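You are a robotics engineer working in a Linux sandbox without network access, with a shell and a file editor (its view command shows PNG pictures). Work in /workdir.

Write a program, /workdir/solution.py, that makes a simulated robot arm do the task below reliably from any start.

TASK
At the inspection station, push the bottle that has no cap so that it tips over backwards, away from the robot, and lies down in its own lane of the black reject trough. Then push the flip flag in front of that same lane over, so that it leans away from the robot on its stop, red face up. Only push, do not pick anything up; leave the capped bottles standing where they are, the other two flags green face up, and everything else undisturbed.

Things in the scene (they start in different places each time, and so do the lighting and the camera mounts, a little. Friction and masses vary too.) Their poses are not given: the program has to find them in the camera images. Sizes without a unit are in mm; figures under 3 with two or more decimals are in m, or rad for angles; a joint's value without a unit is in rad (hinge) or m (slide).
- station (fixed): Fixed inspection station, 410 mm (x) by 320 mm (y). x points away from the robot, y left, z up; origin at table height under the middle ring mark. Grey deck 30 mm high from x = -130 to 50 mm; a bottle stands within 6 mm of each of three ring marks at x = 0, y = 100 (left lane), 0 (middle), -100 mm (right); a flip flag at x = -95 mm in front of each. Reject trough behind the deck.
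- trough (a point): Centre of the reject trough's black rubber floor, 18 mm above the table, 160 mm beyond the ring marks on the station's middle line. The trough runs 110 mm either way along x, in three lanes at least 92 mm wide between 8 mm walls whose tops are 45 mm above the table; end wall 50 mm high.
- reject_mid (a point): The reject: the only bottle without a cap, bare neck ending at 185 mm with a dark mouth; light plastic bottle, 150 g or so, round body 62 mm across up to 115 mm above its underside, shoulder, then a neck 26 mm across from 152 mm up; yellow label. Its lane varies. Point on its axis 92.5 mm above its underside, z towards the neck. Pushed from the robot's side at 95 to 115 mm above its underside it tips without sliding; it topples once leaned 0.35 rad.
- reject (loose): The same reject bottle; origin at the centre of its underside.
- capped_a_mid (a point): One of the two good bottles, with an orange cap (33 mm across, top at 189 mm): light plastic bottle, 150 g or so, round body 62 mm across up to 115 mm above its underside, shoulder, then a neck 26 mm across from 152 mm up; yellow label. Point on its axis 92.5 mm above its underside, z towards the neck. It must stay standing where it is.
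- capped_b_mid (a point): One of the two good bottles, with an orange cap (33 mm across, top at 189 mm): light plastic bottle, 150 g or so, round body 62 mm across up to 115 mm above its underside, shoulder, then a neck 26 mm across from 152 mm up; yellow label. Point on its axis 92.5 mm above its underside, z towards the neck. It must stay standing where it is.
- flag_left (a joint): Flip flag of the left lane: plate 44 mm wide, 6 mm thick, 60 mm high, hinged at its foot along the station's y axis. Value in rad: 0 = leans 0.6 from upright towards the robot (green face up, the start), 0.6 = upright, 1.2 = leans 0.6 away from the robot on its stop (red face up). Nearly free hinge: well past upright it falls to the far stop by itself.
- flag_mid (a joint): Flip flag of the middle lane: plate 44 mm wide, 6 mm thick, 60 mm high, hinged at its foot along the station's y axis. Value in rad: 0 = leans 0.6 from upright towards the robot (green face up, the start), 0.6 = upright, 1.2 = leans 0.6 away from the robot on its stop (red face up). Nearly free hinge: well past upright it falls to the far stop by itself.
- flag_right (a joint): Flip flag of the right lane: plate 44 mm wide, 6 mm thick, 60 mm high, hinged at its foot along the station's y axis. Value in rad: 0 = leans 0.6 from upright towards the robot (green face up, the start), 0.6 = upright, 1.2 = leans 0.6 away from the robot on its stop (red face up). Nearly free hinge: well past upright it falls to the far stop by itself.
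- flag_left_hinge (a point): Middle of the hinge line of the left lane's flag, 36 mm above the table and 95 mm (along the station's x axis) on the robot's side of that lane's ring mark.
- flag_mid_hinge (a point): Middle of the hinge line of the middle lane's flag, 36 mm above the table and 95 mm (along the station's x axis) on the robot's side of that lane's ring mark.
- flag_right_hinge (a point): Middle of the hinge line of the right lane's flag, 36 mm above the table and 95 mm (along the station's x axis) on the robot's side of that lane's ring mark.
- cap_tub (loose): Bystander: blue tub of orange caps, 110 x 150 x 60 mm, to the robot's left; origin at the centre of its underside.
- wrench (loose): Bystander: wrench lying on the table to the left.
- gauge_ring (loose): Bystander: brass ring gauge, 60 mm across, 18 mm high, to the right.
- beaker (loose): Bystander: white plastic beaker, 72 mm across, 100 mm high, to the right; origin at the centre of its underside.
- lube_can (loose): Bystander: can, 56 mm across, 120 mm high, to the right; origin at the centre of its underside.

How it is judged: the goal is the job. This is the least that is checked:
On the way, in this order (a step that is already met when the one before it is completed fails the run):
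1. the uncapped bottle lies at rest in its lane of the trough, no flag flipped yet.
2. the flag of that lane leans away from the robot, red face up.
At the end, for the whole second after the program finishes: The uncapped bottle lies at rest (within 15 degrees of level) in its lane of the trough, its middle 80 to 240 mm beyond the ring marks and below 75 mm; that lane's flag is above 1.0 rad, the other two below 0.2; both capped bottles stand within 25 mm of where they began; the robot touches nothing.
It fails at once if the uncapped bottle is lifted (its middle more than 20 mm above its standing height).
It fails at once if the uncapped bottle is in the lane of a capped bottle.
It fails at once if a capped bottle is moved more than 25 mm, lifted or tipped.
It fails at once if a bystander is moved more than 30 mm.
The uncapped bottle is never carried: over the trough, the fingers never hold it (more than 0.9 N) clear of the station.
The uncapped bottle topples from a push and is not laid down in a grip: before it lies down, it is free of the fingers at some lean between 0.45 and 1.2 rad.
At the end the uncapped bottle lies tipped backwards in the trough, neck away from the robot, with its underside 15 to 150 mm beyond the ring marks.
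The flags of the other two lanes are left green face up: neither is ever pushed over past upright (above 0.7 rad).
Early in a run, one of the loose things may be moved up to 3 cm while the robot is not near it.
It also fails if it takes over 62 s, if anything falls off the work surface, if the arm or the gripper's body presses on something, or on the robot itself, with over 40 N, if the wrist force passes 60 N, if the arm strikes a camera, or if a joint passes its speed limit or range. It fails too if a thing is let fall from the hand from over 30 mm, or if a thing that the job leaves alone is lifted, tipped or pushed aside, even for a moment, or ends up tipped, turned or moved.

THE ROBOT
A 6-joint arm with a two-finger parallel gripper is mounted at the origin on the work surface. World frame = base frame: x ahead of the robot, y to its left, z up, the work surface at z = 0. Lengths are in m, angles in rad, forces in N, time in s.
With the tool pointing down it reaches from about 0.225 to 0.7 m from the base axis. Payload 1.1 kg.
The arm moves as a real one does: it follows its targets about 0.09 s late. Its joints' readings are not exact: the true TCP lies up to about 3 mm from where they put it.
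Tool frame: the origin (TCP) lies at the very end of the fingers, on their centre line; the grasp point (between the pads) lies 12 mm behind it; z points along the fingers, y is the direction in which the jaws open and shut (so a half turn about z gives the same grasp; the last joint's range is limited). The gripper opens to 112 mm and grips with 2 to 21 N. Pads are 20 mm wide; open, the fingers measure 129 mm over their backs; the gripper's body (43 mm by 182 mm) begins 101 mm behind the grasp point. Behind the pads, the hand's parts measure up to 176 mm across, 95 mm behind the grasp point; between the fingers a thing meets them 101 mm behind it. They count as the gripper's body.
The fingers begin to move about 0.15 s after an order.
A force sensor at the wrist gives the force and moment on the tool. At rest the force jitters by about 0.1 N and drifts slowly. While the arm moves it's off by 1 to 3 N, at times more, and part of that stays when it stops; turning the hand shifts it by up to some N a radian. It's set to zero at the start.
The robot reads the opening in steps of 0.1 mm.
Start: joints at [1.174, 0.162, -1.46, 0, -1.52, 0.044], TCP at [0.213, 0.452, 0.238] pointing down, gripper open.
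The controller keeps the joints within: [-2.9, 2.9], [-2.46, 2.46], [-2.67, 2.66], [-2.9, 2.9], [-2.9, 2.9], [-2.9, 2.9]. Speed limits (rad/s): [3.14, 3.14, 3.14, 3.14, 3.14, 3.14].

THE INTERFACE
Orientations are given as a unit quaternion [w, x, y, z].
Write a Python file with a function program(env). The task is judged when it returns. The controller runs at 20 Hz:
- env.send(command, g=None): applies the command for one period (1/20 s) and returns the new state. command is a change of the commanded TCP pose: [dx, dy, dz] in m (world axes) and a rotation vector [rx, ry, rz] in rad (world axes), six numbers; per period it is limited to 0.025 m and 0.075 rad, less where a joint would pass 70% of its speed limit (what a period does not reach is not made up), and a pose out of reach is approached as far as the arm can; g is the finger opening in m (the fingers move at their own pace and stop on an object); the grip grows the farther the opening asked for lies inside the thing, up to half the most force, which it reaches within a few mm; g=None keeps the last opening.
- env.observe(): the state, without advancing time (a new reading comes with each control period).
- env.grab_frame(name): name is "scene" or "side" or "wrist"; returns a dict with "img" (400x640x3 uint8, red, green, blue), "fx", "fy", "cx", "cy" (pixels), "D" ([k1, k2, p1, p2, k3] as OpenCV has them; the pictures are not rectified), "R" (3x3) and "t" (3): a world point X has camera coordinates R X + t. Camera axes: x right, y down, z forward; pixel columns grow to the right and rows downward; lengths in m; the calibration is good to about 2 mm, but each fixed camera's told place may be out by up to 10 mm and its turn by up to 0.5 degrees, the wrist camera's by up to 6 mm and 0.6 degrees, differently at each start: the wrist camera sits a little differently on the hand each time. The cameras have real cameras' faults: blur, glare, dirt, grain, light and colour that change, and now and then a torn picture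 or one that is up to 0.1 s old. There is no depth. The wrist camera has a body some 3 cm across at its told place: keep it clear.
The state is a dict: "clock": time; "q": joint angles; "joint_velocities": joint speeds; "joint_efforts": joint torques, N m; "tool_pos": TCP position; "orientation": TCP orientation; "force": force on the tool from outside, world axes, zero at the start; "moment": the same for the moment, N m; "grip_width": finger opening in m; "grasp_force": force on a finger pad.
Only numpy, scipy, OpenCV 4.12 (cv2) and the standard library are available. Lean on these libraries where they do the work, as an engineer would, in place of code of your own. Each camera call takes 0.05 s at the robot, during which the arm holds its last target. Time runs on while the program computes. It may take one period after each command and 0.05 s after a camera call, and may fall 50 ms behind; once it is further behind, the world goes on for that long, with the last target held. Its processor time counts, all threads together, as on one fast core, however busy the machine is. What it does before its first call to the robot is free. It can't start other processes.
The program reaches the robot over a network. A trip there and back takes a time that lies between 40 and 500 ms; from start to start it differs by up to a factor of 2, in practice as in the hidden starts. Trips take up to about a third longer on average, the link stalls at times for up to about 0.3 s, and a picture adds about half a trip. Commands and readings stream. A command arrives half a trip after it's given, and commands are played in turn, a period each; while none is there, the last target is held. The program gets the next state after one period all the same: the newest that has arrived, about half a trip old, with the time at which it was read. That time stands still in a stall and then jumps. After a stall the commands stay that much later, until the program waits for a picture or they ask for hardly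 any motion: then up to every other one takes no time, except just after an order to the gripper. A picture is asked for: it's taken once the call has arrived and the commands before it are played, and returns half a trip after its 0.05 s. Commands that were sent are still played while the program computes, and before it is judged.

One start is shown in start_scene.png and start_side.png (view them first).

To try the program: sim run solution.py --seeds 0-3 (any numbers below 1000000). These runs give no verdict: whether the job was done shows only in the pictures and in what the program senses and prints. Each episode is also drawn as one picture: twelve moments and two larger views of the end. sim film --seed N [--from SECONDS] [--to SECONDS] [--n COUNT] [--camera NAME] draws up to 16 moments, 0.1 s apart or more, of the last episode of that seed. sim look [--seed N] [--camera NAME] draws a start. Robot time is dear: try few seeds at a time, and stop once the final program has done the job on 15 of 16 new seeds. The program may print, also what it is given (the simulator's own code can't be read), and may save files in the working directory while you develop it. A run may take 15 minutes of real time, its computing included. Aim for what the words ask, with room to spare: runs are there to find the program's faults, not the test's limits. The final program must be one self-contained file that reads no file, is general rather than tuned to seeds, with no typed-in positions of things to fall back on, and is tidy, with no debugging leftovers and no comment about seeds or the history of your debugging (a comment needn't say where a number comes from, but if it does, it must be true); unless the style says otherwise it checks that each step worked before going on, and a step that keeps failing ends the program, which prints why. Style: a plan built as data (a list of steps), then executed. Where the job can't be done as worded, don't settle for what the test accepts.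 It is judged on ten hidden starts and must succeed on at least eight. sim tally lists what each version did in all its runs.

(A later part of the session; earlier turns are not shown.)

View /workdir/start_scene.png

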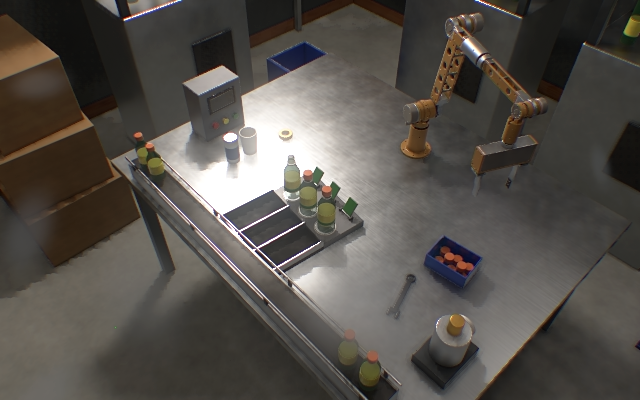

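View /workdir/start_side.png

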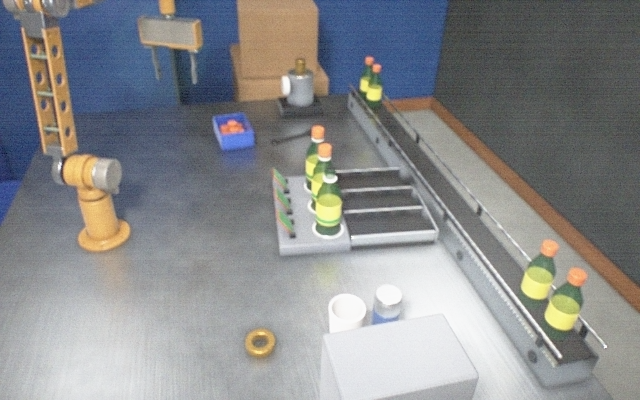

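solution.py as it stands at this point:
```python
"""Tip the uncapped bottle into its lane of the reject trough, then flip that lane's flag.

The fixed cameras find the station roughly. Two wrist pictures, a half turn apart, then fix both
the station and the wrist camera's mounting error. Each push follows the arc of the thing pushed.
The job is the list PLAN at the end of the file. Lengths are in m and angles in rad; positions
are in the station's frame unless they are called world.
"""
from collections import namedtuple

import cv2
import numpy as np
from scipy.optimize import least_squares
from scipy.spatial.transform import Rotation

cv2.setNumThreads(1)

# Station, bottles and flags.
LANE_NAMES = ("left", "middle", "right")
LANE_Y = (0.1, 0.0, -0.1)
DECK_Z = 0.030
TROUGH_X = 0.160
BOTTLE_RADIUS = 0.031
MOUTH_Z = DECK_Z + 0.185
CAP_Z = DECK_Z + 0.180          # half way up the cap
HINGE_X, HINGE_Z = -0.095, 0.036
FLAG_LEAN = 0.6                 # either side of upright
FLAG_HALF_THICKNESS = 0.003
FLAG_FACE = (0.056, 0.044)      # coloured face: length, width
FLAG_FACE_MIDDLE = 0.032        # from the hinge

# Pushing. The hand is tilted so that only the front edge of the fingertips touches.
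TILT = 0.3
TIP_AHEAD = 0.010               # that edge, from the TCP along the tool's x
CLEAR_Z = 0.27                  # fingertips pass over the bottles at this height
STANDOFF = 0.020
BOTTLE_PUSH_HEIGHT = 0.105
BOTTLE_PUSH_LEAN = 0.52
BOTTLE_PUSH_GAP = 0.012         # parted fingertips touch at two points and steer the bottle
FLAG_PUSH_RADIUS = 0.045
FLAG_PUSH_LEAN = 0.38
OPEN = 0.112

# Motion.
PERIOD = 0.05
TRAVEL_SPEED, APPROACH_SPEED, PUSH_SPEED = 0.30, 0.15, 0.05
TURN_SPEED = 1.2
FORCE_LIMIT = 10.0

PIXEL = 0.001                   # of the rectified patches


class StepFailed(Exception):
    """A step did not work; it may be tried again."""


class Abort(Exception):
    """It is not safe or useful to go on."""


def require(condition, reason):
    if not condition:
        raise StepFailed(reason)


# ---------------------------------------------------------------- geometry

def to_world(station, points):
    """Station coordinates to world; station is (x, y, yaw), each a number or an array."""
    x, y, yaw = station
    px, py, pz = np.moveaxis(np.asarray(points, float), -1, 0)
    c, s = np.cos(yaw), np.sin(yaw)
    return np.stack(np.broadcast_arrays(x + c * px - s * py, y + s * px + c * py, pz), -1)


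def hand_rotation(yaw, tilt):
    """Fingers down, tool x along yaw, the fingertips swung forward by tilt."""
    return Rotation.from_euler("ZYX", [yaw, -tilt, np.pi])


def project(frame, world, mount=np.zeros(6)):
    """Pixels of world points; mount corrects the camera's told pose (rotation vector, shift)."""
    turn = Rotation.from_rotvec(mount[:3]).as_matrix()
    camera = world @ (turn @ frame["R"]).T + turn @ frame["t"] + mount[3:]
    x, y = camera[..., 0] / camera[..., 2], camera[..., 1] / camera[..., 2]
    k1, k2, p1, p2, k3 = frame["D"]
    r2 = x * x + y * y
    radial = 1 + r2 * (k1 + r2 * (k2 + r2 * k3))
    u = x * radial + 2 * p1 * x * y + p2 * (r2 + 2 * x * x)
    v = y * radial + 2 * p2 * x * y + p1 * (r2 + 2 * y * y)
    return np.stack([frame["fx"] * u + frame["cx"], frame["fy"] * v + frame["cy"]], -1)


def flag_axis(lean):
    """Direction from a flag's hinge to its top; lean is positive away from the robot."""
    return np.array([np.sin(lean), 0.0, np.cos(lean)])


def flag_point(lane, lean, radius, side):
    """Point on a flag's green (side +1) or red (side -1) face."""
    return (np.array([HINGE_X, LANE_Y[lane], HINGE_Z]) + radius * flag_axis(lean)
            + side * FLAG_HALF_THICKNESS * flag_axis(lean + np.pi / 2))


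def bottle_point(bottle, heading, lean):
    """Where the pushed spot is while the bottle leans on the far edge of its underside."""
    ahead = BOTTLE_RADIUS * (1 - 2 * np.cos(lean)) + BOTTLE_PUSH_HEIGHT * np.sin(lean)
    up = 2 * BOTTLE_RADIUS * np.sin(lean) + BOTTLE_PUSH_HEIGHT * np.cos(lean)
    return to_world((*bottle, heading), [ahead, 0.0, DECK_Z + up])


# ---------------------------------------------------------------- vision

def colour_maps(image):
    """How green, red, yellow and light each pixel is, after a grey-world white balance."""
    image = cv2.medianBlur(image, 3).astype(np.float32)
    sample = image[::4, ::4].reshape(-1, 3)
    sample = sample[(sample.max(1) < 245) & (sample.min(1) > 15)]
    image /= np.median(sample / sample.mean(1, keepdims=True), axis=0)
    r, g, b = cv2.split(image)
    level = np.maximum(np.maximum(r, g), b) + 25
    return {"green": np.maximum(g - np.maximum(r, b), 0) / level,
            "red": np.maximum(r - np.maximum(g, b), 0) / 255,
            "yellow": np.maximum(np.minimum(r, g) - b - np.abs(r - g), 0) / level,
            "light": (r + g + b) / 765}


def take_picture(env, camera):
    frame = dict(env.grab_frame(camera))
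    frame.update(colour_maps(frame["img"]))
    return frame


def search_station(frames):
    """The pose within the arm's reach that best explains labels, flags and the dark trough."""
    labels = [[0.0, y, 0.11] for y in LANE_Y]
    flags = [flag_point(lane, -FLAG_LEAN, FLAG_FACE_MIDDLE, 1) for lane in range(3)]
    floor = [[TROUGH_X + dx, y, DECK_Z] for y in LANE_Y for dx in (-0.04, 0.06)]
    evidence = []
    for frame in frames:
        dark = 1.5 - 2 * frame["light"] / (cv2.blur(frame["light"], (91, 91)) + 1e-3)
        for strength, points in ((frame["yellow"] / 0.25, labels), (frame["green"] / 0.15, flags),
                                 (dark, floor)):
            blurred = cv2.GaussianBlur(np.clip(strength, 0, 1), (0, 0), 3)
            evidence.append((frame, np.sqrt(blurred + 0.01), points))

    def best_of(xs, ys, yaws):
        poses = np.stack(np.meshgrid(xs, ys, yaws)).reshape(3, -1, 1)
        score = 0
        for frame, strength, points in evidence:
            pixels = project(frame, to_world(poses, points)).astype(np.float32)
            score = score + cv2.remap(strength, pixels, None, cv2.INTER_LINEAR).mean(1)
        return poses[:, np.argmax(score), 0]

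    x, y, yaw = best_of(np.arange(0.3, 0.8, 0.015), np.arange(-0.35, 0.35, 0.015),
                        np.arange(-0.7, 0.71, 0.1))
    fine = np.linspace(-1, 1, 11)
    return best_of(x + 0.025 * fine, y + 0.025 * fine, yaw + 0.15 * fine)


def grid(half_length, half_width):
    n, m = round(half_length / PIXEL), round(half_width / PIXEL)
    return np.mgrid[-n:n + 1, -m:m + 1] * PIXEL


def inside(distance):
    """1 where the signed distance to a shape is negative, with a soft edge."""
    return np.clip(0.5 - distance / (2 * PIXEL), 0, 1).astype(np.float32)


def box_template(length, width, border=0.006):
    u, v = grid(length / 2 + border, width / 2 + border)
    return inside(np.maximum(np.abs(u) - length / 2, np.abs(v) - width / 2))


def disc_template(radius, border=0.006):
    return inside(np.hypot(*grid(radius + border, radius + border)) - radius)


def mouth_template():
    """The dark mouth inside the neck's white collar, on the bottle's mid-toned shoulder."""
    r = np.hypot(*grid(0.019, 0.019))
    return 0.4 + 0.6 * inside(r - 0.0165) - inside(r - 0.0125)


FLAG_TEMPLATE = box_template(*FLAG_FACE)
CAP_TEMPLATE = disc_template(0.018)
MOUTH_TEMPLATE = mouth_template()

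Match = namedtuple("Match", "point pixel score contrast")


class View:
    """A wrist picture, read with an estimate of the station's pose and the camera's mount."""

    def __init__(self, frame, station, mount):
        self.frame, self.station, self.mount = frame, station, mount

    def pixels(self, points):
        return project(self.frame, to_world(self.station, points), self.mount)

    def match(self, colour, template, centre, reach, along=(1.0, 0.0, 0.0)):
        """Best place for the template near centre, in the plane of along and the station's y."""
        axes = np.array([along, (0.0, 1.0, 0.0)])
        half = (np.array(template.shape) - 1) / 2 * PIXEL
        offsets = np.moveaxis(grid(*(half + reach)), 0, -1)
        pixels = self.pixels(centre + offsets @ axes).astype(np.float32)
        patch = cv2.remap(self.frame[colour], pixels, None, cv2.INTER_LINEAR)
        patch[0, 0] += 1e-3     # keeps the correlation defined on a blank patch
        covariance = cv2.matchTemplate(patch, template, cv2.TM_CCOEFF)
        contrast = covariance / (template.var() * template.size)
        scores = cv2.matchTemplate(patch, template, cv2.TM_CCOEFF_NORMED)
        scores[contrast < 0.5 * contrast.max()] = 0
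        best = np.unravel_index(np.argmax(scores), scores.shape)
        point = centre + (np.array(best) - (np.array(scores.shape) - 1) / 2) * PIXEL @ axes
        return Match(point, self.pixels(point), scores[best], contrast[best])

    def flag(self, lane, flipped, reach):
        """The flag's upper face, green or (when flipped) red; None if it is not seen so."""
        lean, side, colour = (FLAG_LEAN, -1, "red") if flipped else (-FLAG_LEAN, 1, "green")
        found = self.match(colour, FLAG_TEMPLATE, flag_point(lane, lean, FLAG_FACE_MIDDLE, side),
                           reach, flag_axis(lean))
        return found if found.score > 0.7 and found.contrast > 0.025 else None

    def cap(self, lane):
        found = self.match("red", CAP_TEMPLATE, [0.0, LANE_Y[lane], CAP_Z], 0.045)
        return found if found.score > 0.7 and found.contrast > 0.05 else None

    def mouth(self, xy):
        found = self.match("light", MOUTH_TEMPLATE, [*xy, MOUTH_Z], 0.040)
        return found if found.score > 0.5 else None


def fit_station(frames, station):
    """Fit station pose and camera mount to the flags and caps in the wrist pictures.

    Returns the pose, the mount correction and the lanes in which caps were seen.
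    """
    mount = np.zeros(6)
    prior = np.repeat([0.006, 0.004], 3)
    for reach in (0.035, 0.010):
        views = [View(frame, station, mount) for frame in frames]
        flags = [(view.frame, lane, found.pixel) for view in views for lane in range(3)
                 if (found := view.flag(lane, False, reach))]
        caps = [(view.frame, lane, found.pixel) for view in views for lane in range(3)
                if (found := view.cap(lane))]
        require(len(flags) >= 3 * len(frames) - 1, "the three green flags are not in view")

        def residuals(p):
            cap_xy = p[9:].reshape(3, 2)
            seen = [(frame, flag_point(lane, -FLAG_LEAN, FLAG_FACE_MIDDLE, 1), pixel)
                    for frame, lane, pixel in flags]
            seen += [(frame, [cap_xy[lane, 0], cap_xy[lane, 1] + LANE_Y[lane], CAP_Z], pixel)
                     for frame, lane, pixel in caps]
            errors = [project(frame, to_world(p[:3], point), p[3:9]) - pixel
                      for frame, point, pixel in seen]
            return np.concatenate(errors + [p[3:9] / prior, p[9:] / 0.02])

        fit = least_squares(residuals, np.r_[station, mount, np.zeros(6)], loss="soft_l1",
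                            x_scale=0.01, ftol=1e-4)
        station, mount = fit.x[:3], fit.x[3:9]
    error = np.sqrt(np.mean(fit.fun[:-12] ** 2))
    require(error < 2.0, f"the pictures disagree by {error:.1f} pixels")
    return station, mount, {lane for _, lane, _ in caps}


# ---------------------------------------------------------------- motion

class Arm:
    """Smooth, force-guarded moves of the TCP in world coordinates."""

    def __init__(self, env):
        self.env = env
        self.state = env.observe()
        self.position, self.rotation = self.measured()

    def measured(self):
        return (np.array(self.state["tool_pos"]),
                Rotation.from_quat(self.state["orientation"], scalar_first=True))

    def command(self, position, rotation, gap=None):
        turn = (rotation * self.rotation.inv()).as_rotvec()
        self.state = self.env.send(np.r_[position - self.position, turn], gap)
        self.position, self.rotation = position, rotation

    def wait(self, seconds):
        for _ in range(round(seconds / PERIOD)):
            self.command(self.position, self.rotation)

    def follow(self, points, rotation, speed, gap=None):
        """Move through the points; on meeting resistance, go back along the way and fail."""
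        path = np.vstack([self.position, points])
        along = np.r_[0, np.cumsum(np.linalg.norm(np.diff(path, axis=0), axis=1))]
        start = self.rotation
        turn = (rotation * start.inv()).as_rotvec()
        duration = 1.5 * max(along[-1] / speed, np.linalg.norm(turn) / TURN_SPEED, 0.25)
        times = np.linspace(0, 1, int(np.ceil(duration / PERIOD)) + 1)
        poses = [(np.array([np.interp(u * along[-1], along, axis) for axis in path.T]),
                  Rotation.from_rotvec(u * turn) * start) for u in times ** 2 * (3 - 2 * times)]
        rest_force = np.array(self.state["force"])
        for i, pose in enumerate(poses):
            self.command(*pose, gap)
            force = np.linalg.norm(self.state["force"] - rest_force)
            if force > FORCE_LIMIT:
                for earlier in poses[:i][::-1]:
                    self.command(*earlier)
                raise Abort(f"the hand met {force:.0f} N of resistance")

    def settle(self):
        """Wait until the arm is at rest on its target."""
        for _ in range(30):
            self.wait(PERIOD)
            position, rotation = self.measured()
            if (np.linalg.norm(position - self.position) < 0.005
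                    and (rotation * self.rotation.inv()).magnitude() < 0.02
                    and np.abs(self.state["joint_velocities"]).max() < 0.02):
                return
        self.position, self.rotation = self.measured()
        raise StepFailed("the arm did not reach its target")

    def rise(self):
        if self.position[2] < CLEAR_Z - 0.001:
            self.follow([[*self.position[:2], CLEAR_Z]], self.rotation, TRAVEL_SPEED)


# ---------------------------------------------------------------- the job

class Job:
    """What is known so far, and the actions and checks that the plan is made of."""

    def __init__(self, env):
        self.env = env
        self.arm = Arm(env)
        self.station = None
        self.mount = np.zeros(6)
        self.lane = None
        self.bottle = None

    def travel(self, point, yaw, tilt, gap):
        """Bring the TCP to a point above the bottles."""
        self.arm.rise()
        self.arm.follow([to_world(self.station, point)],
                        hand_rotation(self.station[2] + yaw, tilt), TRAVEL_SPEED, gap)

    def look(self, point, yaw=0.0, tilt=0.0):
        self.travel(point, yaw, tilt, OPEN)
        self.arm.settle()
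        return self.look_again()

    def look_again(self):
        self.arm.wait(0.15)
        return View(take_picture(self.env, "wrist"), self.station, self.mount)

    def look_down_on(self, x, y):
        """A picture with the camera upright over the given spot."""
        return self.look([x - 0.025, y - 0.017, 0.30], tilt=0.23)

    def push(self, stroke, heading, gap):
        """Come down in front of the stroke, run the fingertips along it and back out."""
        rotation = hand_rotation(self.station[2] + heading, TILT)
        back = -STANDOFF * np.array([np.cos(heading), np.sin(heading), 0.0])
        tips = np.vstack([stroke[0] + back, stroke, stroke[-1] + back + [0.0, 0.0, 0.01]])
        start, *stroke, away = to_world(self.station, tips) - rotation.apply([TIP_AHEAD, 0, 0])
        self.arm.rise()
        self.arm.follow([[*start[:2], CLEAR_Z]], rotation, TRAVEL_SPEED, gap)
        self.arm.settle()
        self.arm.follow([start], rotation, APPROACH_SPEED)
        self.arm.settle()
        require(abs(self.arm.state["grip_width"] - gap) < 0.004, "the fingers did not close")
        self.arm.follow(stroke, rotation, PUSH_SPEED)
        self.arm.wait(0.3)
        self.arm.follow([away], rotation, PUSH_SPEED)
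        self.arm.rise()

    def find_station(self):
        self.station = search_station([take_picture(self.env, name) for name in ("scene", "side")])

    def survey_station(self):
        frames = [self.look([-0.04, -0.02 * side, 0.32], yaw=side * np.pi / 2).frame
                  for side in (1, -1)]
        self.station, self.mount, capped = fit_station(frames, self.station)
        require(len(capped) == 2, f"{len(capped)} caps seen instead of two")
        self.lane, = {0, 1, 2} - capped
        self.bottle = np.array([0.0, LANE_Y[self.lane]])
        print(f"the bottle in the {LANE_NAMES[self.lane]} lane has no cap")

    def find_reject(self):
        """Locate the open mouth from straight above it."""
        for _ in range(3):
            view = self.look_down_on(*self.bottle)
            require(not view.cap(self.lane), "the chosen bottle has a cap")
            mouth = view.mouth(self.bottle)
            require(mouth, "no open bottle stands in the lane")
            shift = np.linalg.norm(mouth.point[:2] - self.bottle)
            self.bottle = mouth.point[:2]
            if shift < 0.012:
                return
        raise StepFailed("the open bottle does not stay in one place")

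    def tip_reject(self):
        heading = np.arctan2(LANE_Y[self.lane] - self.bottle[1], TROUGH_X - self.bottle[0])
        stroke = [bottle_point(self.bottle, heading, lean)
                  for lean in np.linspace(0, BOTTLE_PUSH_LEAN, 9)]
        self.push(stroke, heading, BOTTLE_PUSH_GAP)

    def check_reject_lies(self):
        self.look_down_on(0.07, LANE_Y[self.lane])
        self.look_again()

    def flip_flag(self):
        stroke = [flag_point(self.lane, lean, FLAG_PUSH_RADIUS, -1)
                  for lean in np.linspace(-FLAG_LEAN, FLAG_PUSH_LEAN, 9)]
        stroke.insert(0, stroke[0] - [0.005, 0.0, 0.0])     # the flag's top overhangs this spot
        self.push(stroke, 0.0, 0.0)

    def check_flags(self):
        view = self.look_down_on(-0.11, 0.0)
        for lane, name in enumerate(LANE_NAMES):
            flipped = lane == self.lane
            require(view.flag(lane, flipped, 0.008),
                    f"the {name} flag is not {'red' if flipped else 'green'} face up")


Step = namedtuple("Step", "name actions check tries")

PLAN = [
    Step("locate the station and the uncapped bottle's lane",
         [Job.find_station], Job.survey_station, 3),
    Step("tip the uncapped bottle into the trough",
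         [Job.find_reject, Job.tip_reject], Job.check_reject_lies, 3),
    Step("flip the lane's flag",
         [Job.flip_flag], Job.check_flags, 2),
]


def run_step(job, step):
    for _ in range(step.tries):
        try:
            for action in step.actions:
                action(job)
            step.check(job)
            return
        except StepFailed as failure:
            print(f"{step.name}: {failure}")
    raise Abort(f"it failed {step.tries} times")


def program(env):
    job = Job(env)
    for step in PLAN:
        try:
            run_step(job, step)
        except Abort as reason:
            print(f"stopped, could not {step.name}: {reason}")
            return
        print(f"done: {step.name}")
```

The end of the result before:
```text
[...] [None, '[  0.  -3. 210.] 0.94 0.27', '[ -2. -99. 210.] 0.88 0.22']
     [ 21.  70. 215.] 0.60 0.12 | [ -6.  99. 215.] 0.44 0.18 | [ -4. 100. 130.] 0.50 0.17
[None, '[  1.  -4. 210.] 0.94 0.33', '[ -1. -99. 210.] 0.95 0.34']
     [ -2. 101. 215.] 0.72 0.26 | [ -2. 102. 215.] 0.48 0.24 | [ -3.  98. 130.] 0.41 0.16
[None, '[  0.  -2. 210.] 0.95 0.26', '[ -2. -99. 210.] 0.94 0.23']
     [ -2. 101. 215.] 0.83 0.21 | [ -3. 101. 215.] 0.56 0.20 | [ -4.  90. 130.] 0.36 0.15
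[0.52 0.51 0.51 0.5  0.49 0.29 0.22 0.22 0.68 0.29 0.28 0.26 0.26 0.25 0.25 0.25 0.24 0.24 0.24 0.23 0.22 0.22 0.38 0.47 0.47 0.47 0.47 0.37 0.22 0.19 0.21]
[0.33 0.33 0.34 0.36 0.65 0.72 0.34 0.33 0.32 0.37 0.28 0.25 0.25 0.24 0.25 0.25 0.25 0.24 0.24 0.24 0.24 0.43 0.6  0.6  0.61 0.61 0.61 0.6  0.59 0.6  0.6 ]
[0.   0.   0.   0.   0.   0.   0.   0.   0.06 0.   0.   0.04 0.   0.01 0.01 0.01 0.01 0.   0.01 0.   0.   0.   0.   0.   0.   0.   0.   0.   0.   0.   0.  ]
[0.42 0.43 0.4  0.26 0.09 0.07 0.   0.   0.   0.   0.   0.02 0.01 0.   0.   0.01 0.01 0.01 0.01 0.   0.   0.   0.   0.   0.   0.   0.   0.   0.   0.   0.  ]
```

```bash
cd /workdir; python3 - <<'E'
s=open('solution.py').read()
a=s.index('def mouth_template'); b=s.index('FLAG_TEMPLATE = ')
s=s[:a]+'''def ring_template(radius, hole, border=0.006):
    r = np.hypot(*grid(radius + border, radius + border))
    return inside(r - radius) - inside(r - hole)


'''+s[b:]
s=s.replace('MOUTH_TEMPLATE = mouth_template()','STANDING_TEMPLATE = ring_template(BOTTLE_RADIUS, 0.021)     # the neck hides the middle')
s=s.replace('MOUTH_Z = DECK_Z + 0.185\n','LABEL_TOP_Z = DECK_Z + 0.100\n')
a=s.index('    def mouth(self'); b=s.index('def fit_station')
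s=s[:a]+'''    def standing_bottle(self, xy):
        """The yellow ring that a standing bottle's label shows from above."""
        found = self.match("yellow", STANDING_TEMPLATE, [*xy, LABEL_TOP_Z], 0.040)
        return found if found.score > 0.4 and found.contrast > 0.03 else None


'''+s[b:]
a=s.index('        """Locate the open mouth'); b=s.index('    def tip_reject')
s=s[:a]+'''        """Locate the bottle from straight above, just before the push."""
        for _ in range(3):
            view = self.look_down_on(*self.bottle)
            require(not view.cap(self.lane), "the chosen bottle has a cap")
            found = view.standing_bottle(self.bottle)
            require(found, "no bottle stands in the lane")
            shift = np.linalg.norm(found.point[:2] - self.bottle)
            self.bottle = found.point[:2]
            if shift < 0.012 and found.score > 0.6:
                return
        raise StepFailed("the bottle is not seen clearly")

'''+s[b:]
open('solution.py','w').write(s)
E
cat > dev/tail.py <<'E'

import pickle
_tp=take_picture; _LOG=[]; _m=View.match; _prog=program; _init=Job.__init__; _J=[]; _F=[]
def take_picture(env,c):
    f=_tp(env,c); j=_J[0]
    _LOG.append((c,{k:f[k] for k in ('img','fx','fy','cx','cy','D','R','t')},j.station,j.mount,j.lane,env.observe()['clock'])); return f
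def _i(self,env): _init(self,env); _J.append(self)
Job.__init__=_i
_c=Arm.command
def _cc(self,*a,**k):
    _c(self,*a,**k); s=self.state; _F.append(np.r_[s['clock'],s['tool_pos'],s['force'],self.position,s['q']])
Arm.command=_cc
def _mm(self,colour,template,*a,**k):
    r=_m(self,colour,template,*a,**k)
    if _J[0].lane is not None and r.score>.3 and r.contrast>.02: print('   ',colour,template.shape,np.round(r.point*1000),round(float(r.score),2),round(float(r.contrast),2))
    return r
View.match=_mm
def program(env):
    np.set_printoptions(precision=4,suppress=True)
    try: _prog(env)
    finally:
        j=_J[0]; key=int(abs(_LOG[0][1]['t'][0])*1e6)
        print(key,j.station,j.mount,j.bottle,[round(l[-1],1) for l in _LOG])
        pickle.dump((_LOG,np.array(_F),j.bottle),open('/workdir/data/r_%d.pkl'%key,'wb'))
E
cat solution.py dev/tail.py > dev/logged.py; sim run dev/logged.py --seeds 0-1
```

```text
seed 0: ran (40.4 s, 0.31 s of it while the program computed)
  peaks (forces smoothed over 0.04 s; joint_speed as a share of its limit): {'wrist_N': 2.46, 'joint_speed': 0.39}
  printed:
    locate the station and the uncapped bottle's lane: the arm did not reach its target
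    the bottle in the middle lane has no cap
    done: locate the station and the uncapped bottle's lane
        yellow (75, 75) [  1.   3. 130.] 0.92 0.27
    done: tip the uncapped bottle into the trough
        green (69, 57) [-111.  101.   64.] 0.94 0.23
        red (69, 57) [-78.   0.  66.] 0.95 0.47
        green (69, 57) [-111. -100.   64.] 0.95 0.26
    done: flip the lane's flag
    399646 [ 0.5993 -0.0492 -0.1867] [ 0.0002 -0.0044 -0.0009  0.0025  0.0045 -0.0006] [0.001 0.003] [0.1, 0.3, 4.4, 10.1, 10.2, 14.5, 19.0, 21.7, 29.6, 29.9, 39.1]
seed 1: ran (29.27 s, 0.23 s of it while the program computed)
  peaks (forces smoothed over 0.04 s; joint_speed as a share of its limit): {'wrist_N': 3.23, 'joint_speed': 0.39}
  printed:
    the bottle in the left lane has no cap
    done: locate the station and the uncapped bottle's lane
        yellow (75, 75) [ -2. 100. 130.] 0.84 0.24
    done: tip the uncapped bottle into the trough
        red (69, 57) [-79. 101.  64.] 0.95 0.38
        green (69, 57) [-111.    0.   64.] 0.95 0.27
        green (69, 57) [-110. -100.   63.] 0.96 0.29
    done: flip the lane's flag
    437870 [0.592  0.1    0.1807] [ 0.0006 -0.0029 -0.0003 -0.0027  0.0037  0.001 ] [-0.002  0.1  ] [0.1, 0.2, 3.9, 8.3, 10.9, 18.6, 18.8, 27.9]
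seed 0 drawn, picture: /workdir/pics/film_6_0.png
seed 1 drawn, picture: /workdir/pics/film_6_1.png
2 run
```

View /workdir/pics/film_6_0.png

```bash
cd /workdir; python3 -c "
import pickle,glob,cv2,numpy as np
np.set_printoptions(precision=3,suppress=True,linewidth=200)
rows=[]
for p in sorted(glob.glob('data/r_*')):
    L,F,b=pickle.load(open(p,'rb'))
    rows.append(np.hstack([L[i][1]['img'] for i in (-4,-2,-1)]))
cv2.imwrite('pics/m.png',np.vstack(rows)[...,::-1])
L,F,b=pickle.load(open('data/r_399646.pkl','rb'))
print(F[(F[:,0]>3.5)&(F[:,0]<10.2)][::4])
"; sim film --seed 0 --from 24.5 --to 27.5 --n 16 --camera side
```

View /workdir/pics/m.png

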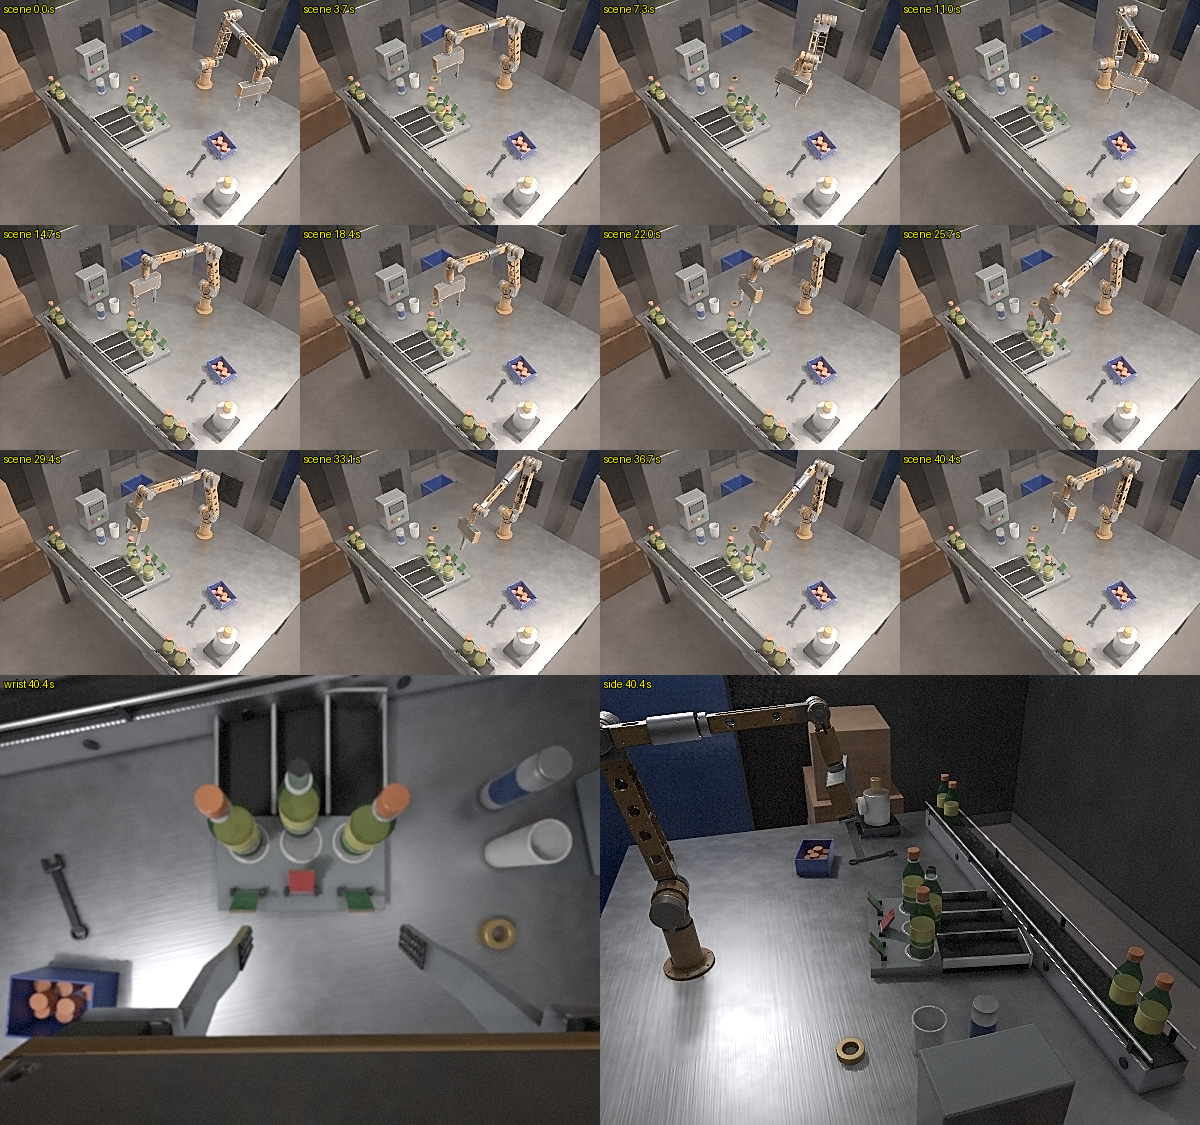

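```text
[[ 3.525  0.518 -0.02   0.316  0.433  0.035 -0.774  0.532 -0.036  0.318  0.006  0.216 -1.218 -0.004 -1.704 -1.406]
 [ 3.733  0.534 -0.046  0.319 -0.279 -0.118 -0.129  0.544 -0.054  0.319 -0.042  0.268 -1.15  -0.004 -1.721 -1.469]
 [ 3.933  0.545 -0.059  0.32  -0.677  0.252 -0.696  0.548 -0.06   0.32  -0.066  0.302 -1.105 -0.004 -1.732 -1.503]
 [ 4.133  0.548 -0.061  0.32  -0.164 -0.214  0.122  0.548 -0.06   0.32  -0.07   0.311 -1.092 -0.003 -1.735 -1.511]
 [ 4.483  0.548 -0.061  0.32  -0.366  0.348 -0.174  0.548 -0.06   0.32  -0.07   0.312 -1.092 -0.003 -1.735 -1.511]
 [ 4.675  0.548 -0.061  0.32  -0.38   0.198 -0.356  0.548 -0.059  0.32  -0.069  0.312 -1.092 -0.003 -1.735 -1.513]
 [ 4.875  0.548 -0.061  0.32  -0.385 -0.254 -0.221  0.548 -0.059  0.32  -0.068  0.312 -1.092 -0.003 -1.735 -1.541]
 [ 5.075  0.548 -0.059  0.32  -0.3   -0.446 -0.572  0.548 -0.057  0.32  -0.067  0.312 -1.092 -0.003 -1.735 -1.616]
 [ 5.275  0.548 -0.058  0.32  -0.499 -0.541 -0.236  0.548 -0.055  0.32  -0.064  0.312 -1.092 -0.003 -1.735 -1.726]
 [ 5.475  0.549 -0.056  0.32  -0.71  -0.1    0.059  0.549 -0.053  0.32  -0.061  0.312 -1.092 -0.002 -1.735 -1.869]
 [ 5.683  0.549 -0.054  0.32  -0.168  0.156  0.615  0.549 -0.051  0.32  -0.057  0.312 -1.092 -0.001 -1.735 -2.046]
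 [ 5.875  0.549 -0.051  0.32  -0.428 -0.86   0.421  0.549 -0.048  0.32  -0.053  0.312 -1.092 -0.001 -1.735 -2.23 ]
 [ 6.075  0.549 -0.049  0.32  -0.881  0.212  0.204  0.55  -0.045  0.32  -0.049  0.312 -1.091  0.    -1.735 -2.439]
 [ 6.283  0.55  -0.046  0.32  -1.911 -0.617  0.014  0.55  -0.042  0.32  -0.044  0.313 -1.09   0.001 -1.735 -2.671]
 [ 6.475  0.551 -0.041  0.32  -1.56  -4.016  0.072  0.55  -0.039  0.32  -0.03   0.313 -1.09  -0.007 -1.735 -2.875]
 [ 6.683  0.549  0.026  0.318  1.347 -1.147  0.84   0.551 -0.036  0.32   0.108  0.3   -1.116 -0.037 -1.719 -2.898]
 [ 6.875  0.535  0.091  0.313  0.168 -1.338  1.448  0.551 -0.034  0.32   0.252  0.272 -1.168 -0.076 -1.689 -2.899]
 [ 7.083  0.513  0.153  0.305 -0.38  -0.641  0.403  0.552 -0.031  0.32   0.4    0.232 -1.241 -0.119 -1.644 -2.899]
 [ 7.283  0.485  0.204  0.295 -0.416 -0.942 -0.476  0.552 -0.028  0.32   0.534  0.19  -1.32  -0.16  -1.594 -2.899]
 [ 7.483  0.454  0.245  0.285 -0.725 -0.185 -0.184  0.552 -0.026  0.32   0.657  0.147 -1.402 -0.2   -1.545 -2.899]
 [ 7.683  0.426  0.278  0.274 -1.858 -1.055  0.188  0.552 -0.024  0.32   0.765  0.107 -1.481 -0.237 -1.491 -2.899]
 [ 7.883  0.4    0.303  0.264 -0.587 -0.491  0.778  0.553 -0.022  0.32   0.857  0.07  -1.552 -0.271 -1.441 -2.899]
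 [ 8.083  0.379  0.32   0.256 -0.457 -0.537  0.091  0.553 -0.021  0.32   0.929  0.041 -1.61  -0.298 -1.4   -2.899]
 [ 8.283  0.364  0.331  0.25  -0.304 -1.006 -0.406  0.553 -0.02   0.32   0.978  0.019 -1.654 -0.319 -1.366 -2.899]
 [ 8.483  0.357  0.336  0.246 -0.541 -1.298  0.123  0.553 -0.02   0.32   1.001  0.006 -1.678 -0.33  -1.348 -2.899]
 [ 8.675  0.357  0.336  0.246 -0.473 -1.244 -0.256  0.553 -0.02   0.32   1.004  0.004 -1.682 -0.332 -1.344 -2.899]
 [ 8.883  0.357  0.336  0.246 -0.454 -1.179 -0.244  0.553 -0.02   0.32   1.004  0.003 -1.682 -0.332 -1.344 -2.899]
 [ 9.083  0.357  0.336  0.246 -0.616 -1.131 -0.084  0.553 -0.02   0.32   1.004  0.003 -1.683 -0.332 -1.344 -2.899]
 [ 9.283  0.357  0.336  0.246 -0.39  -1.16  -0.047  0.553 -0.02   0.32   1.004  0.003 -1.683 -0.332 -1.344 -2.899]
 [ 9.45   0.357  0.336  0.246 -0.394 -1.179 -0.201  0.553 -0.02   0.32   1.004  0.003 -1.683 -0.332 -1.344 -2.899]
 [ 9.683  0.357  0.336  0.246 -0.358 -1.206 -0.148  0.553 -0.02   0.32   1.004  0.003 -1.683 -0.332 -1.344 -2.899]
 [ 9.875  0.357  0.336  0.246 -0.439 -1.106 -0.15   0.553 -0.02   0.32   1.004  0.003 -1.683 -0.332 -1.344 -2.899]]
picture: /workdir/pics/part_0_0.png
```

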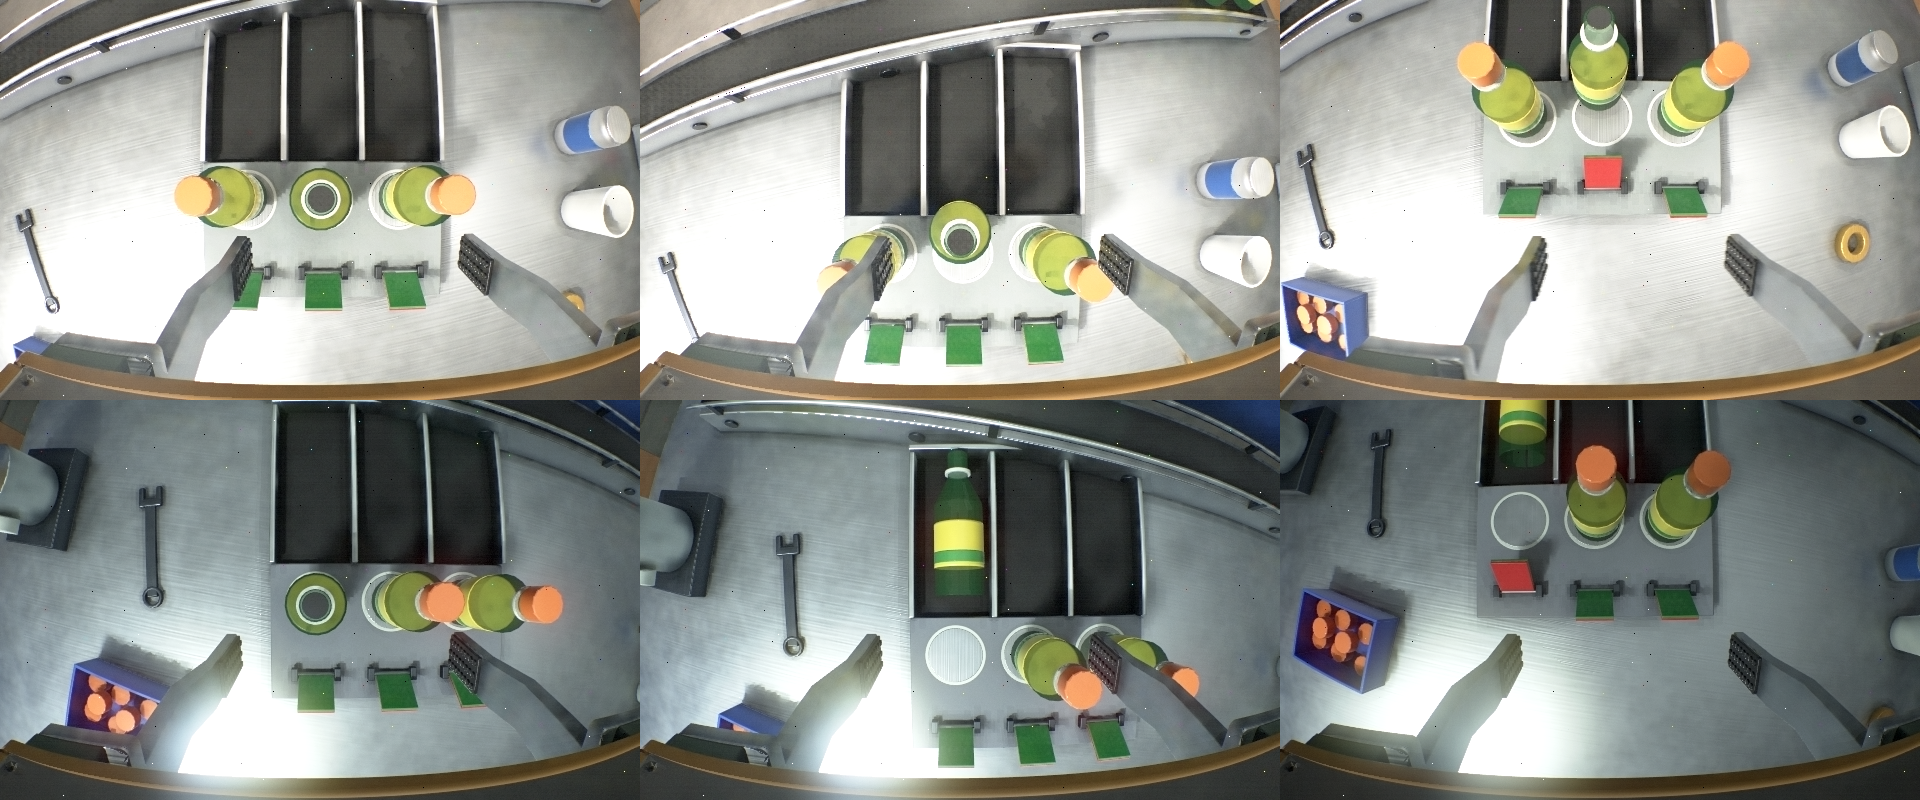

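View /workdir/pics/part_0_0.png

```bash
cd /workdir; python3 -c "
import pickle,glob,cv2,numpy as np
from solution import *
np.set_printoptions(precision=3,suppress=True,linewidth=200)
for k,a,b in (('399646',24.3,27.6),('437870',13.5,16.8)):
  L,F,_=pickle.load(open('data/r_%s.pkl'%k,'rb'));S=L[-1][2]
  G=F[(F[:,0]>a)&(F[:,0]<b)][::2];Ri=Rotation.from_euler('z',-S[2])
  print(np.c_[G[:,0],Ri.apply(G[:,1:4]-[*S[:2],0]),Ri.apply(G[:,4:7])])
"; sim film --seed 0 --from 25.3 --to 26.9 --n 16 --camera wrist
```

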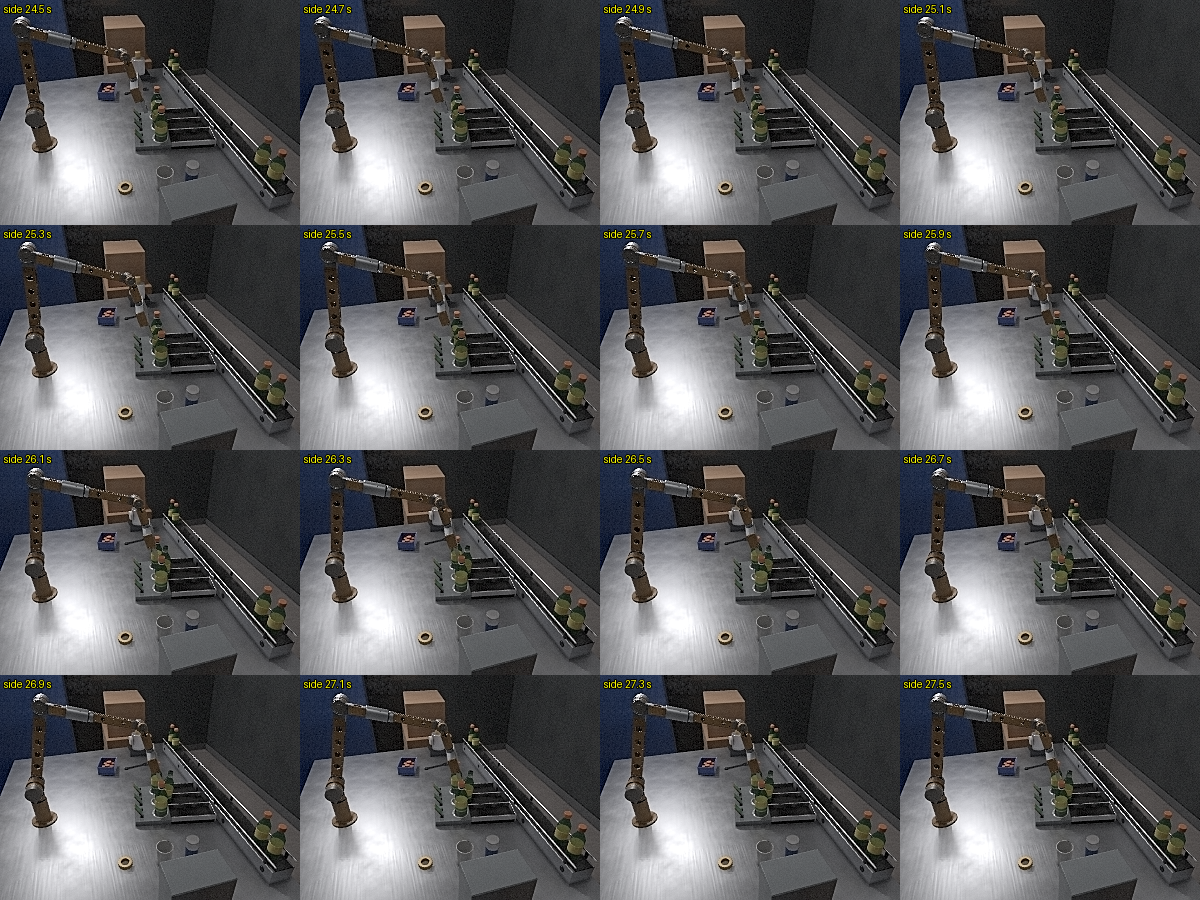

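```text
[[24.317 -0.063  0.005  0.131  0.573 -0.299 -0.091]
 [24.417 -0.063  0.005  0.131  0.599 -0.452  0.284]
 [24.508 -0.063  0.005  0.13   0.375 -0.772  0.408]
 [24.608 -0.063  0.005  0.129  0.719 -0.076  0.319]
 [24.708 -0.06   0.005  0.129  0.037 -0.64   0.061]
 [24.808 -0.057  0.005  0.13  -0.188 -0.3    0.145]
 [24.908 -0.053  0.005  0.13  -0.003 -0.198  0.103]
 [25.017 -0.049  0.005  0.13   0.401 -0.686  0.096]
 [25.117 -0.045  0.005  0.131  0.411 -0.724 -0.122]
 [25.208 -0.042  0.005  0.131  0.677 -0.597  0.429]
 [25.317 -0.038  0.005  0.134 -0.129 -0.734  0.066]
 [25.417 -0.034  0.005  0.136  0.226 -0.049 -0.114]
 [25.508 -0.029  0.005  0.137  0.601 -0.911  0.028]
 [25.608 -0.025  0.005  0.139  0.669 -0.68  -0.318]
 [25.717 -0.02   0.005  0.141 -0.553 -0.161  0.02 ]
 [25.817 -0.015  0.005  0.143 -0.142 -0.687 -0.033]
 [25.917 -0.011  0.005  0.144  0.356 -0.275 -0.174]
 [26.008 -0.006  0.004  0.145 -0.023 -0.657  0.352]
 [26.108 -0.002  0.004  0.146  0.781 -0.788  0.581]
 [26.208  0.002  0.004  0.147  0.214 -0.828 -0.252]
 [26.317  0.006  0.004  0.147  0.307 -0.725  0.003]
 [26.417  0.009  0.004  0.147  0.607 -0.817  0.353]
 [26.508  0.012  0.004  0.148  0.433 -0.291  0.448]
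 [26.608  0.014  0.004  0.148  0.427 -0.511  0.495]
 [26.708  0.016  0.004  0.148  0.426 -0.476 -0.131]
 [26.817  0.017  0.004  0.148  0.522 -0.665  0.18 ]
 [26.908  0.017  0.004  0.148  0.437 -0.468 -0.051]
 [26.917  0.017  0.004  0.148  0.519 -0.6    0.034]
 [26.917  0.017  0.004  0.148  0.519 -0.6    0.034]
 [27.217  0.017  0.004  0.148  0.431 -0.643 -0.016]
 [27.317  0.017  0.004  0.148  0.62  -0.455 -0.183]
 [27.408  0.016  0.004  0.149  0.727 -0.625  0.386]
 [27.508  0.012  0.003  0.151  1.127  0.23   0.698]]
[[13.508 -0.062  0.099  0.132 -0.465  0.314  0.488]
 [13.617 -0.062  0.099  0.13  -0.747 -0.003 -0.422]
 [13.708 -0.06   0.099  0.13  -0.579  0.172 -0.326]
 [13.817 -0.057  0.099  0.131 -0.061 -0.316 -0.549]
 [13.917 -0.054  0.099  0.132 -0.693  0.286  0.03 ]
 [14.017 -0.05   0.099  0.132 -0.424 -0.261 -0.424]
 [14.117 -0.046  0.099  0.132 -0.271 -0.092 -0.191]
 [14.208 -0.043  0.099  0.132 -0.462  0.037  0.271]
 [14.308 -0.039  0.099  0.134 -0.733  0.087 -0.344]
 [14.417 -0.034  0.099  0.136 -1.01   0.214 -0.726]
 [14.508 -0.03   0.099  0.138 -0.652  0.73  -0.76 ]
 [14.617 -0.025  0.099  0.14  -0.63   0.481 -0.403]
 [14.717 -0.021  0.099  0.142 -0.838 -0.045  0.017]
 [14.808 -0.016  0.099  0.144 -0.613 -0.044 -0.53 ]
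 [14.917 -0.011  0.099  0.145 -0.818  0.437 -0.134]
 [15.017 -0.007  0.099  0.146 -0.942 -0.699  0.03 ]
 [15.117 -0.003  0.099  0.147 -1.182  0.017 -0.079]
 [15.208  0.001  0.099  0.148 -1.031 -0.194 -0.515]
 [15.308  0.005  0.099  0.148 -0.752  0.365 -0.45 ]
 [15.417  0.009  0.099  0.149 -0.318 -0.227  0.525]
 [15.517  0.012  0.099  0.149 -0.493  0.288  0.244]
 [15.608  0.014  0.099  0.149 -0.658  0.082  0.017]
 [15.708  0.016  0.099  0.149 -0.971  0.253 -0.311]
 [15.817  0.017  0.099  0.149 -0.446  0.124 -0.52 ]
 [15.917  0.018  0.099  0.149 -0.471  0.376 -0.133]
 [16.017  0.018  0.099  0.149 -0.586  0.146 -0.057]
 [16.117  0.018  0.099  0.149 -0.797  0.224 -0.219]
 [16.217  0.018  0.099  0.149 -0.755 -0.1   -0.038]
 [16.317  0.018  0.099  0.149 -0.652  0.36  -0.045]
 [16.408  0.018  0.099  0.149 -0.767  0.087 -0.31 ]
 [16.517  0.015  0.098  0.151 -0.787  0.17  -0.201]
 [16.617  0.011  0.097  0.153  0.067  0.234  0.017]
 [16.708  0.007  0.097  0.155 -0.415  0.141 -0.297]]
picture: /workdir/pics/part_1_0.png
```

View /workdir/pics/part_1_0.png

```bash
cd /workdir; sim film --seed 0 --from 26.7 --to 28.5 --n 16 --camera wrist; sim film --seed 1 --from 14.2 --to 16.7 --n 16 --camera wrist;sim film --seed 0 --from 26.9 --to 27.0 --n 1 --camera side
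```

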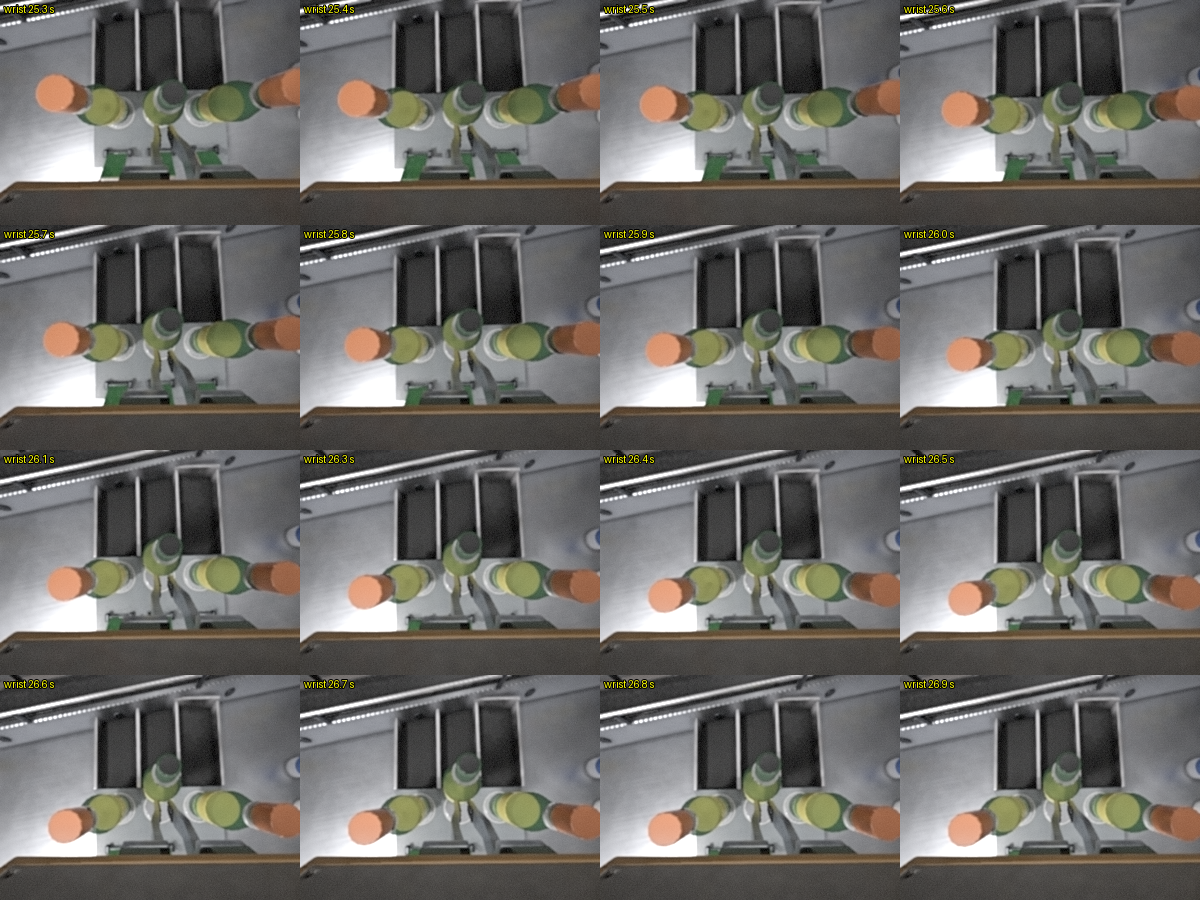

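```text
picture: /workdir/pics/part_2_0.png
picture: /workdir/pics/part_3_1.png
picture: /workdir/pics/part_4_0.png
```

View /workdir/pics/part_3_1.png

View /workdir/pics/part_4_0.png

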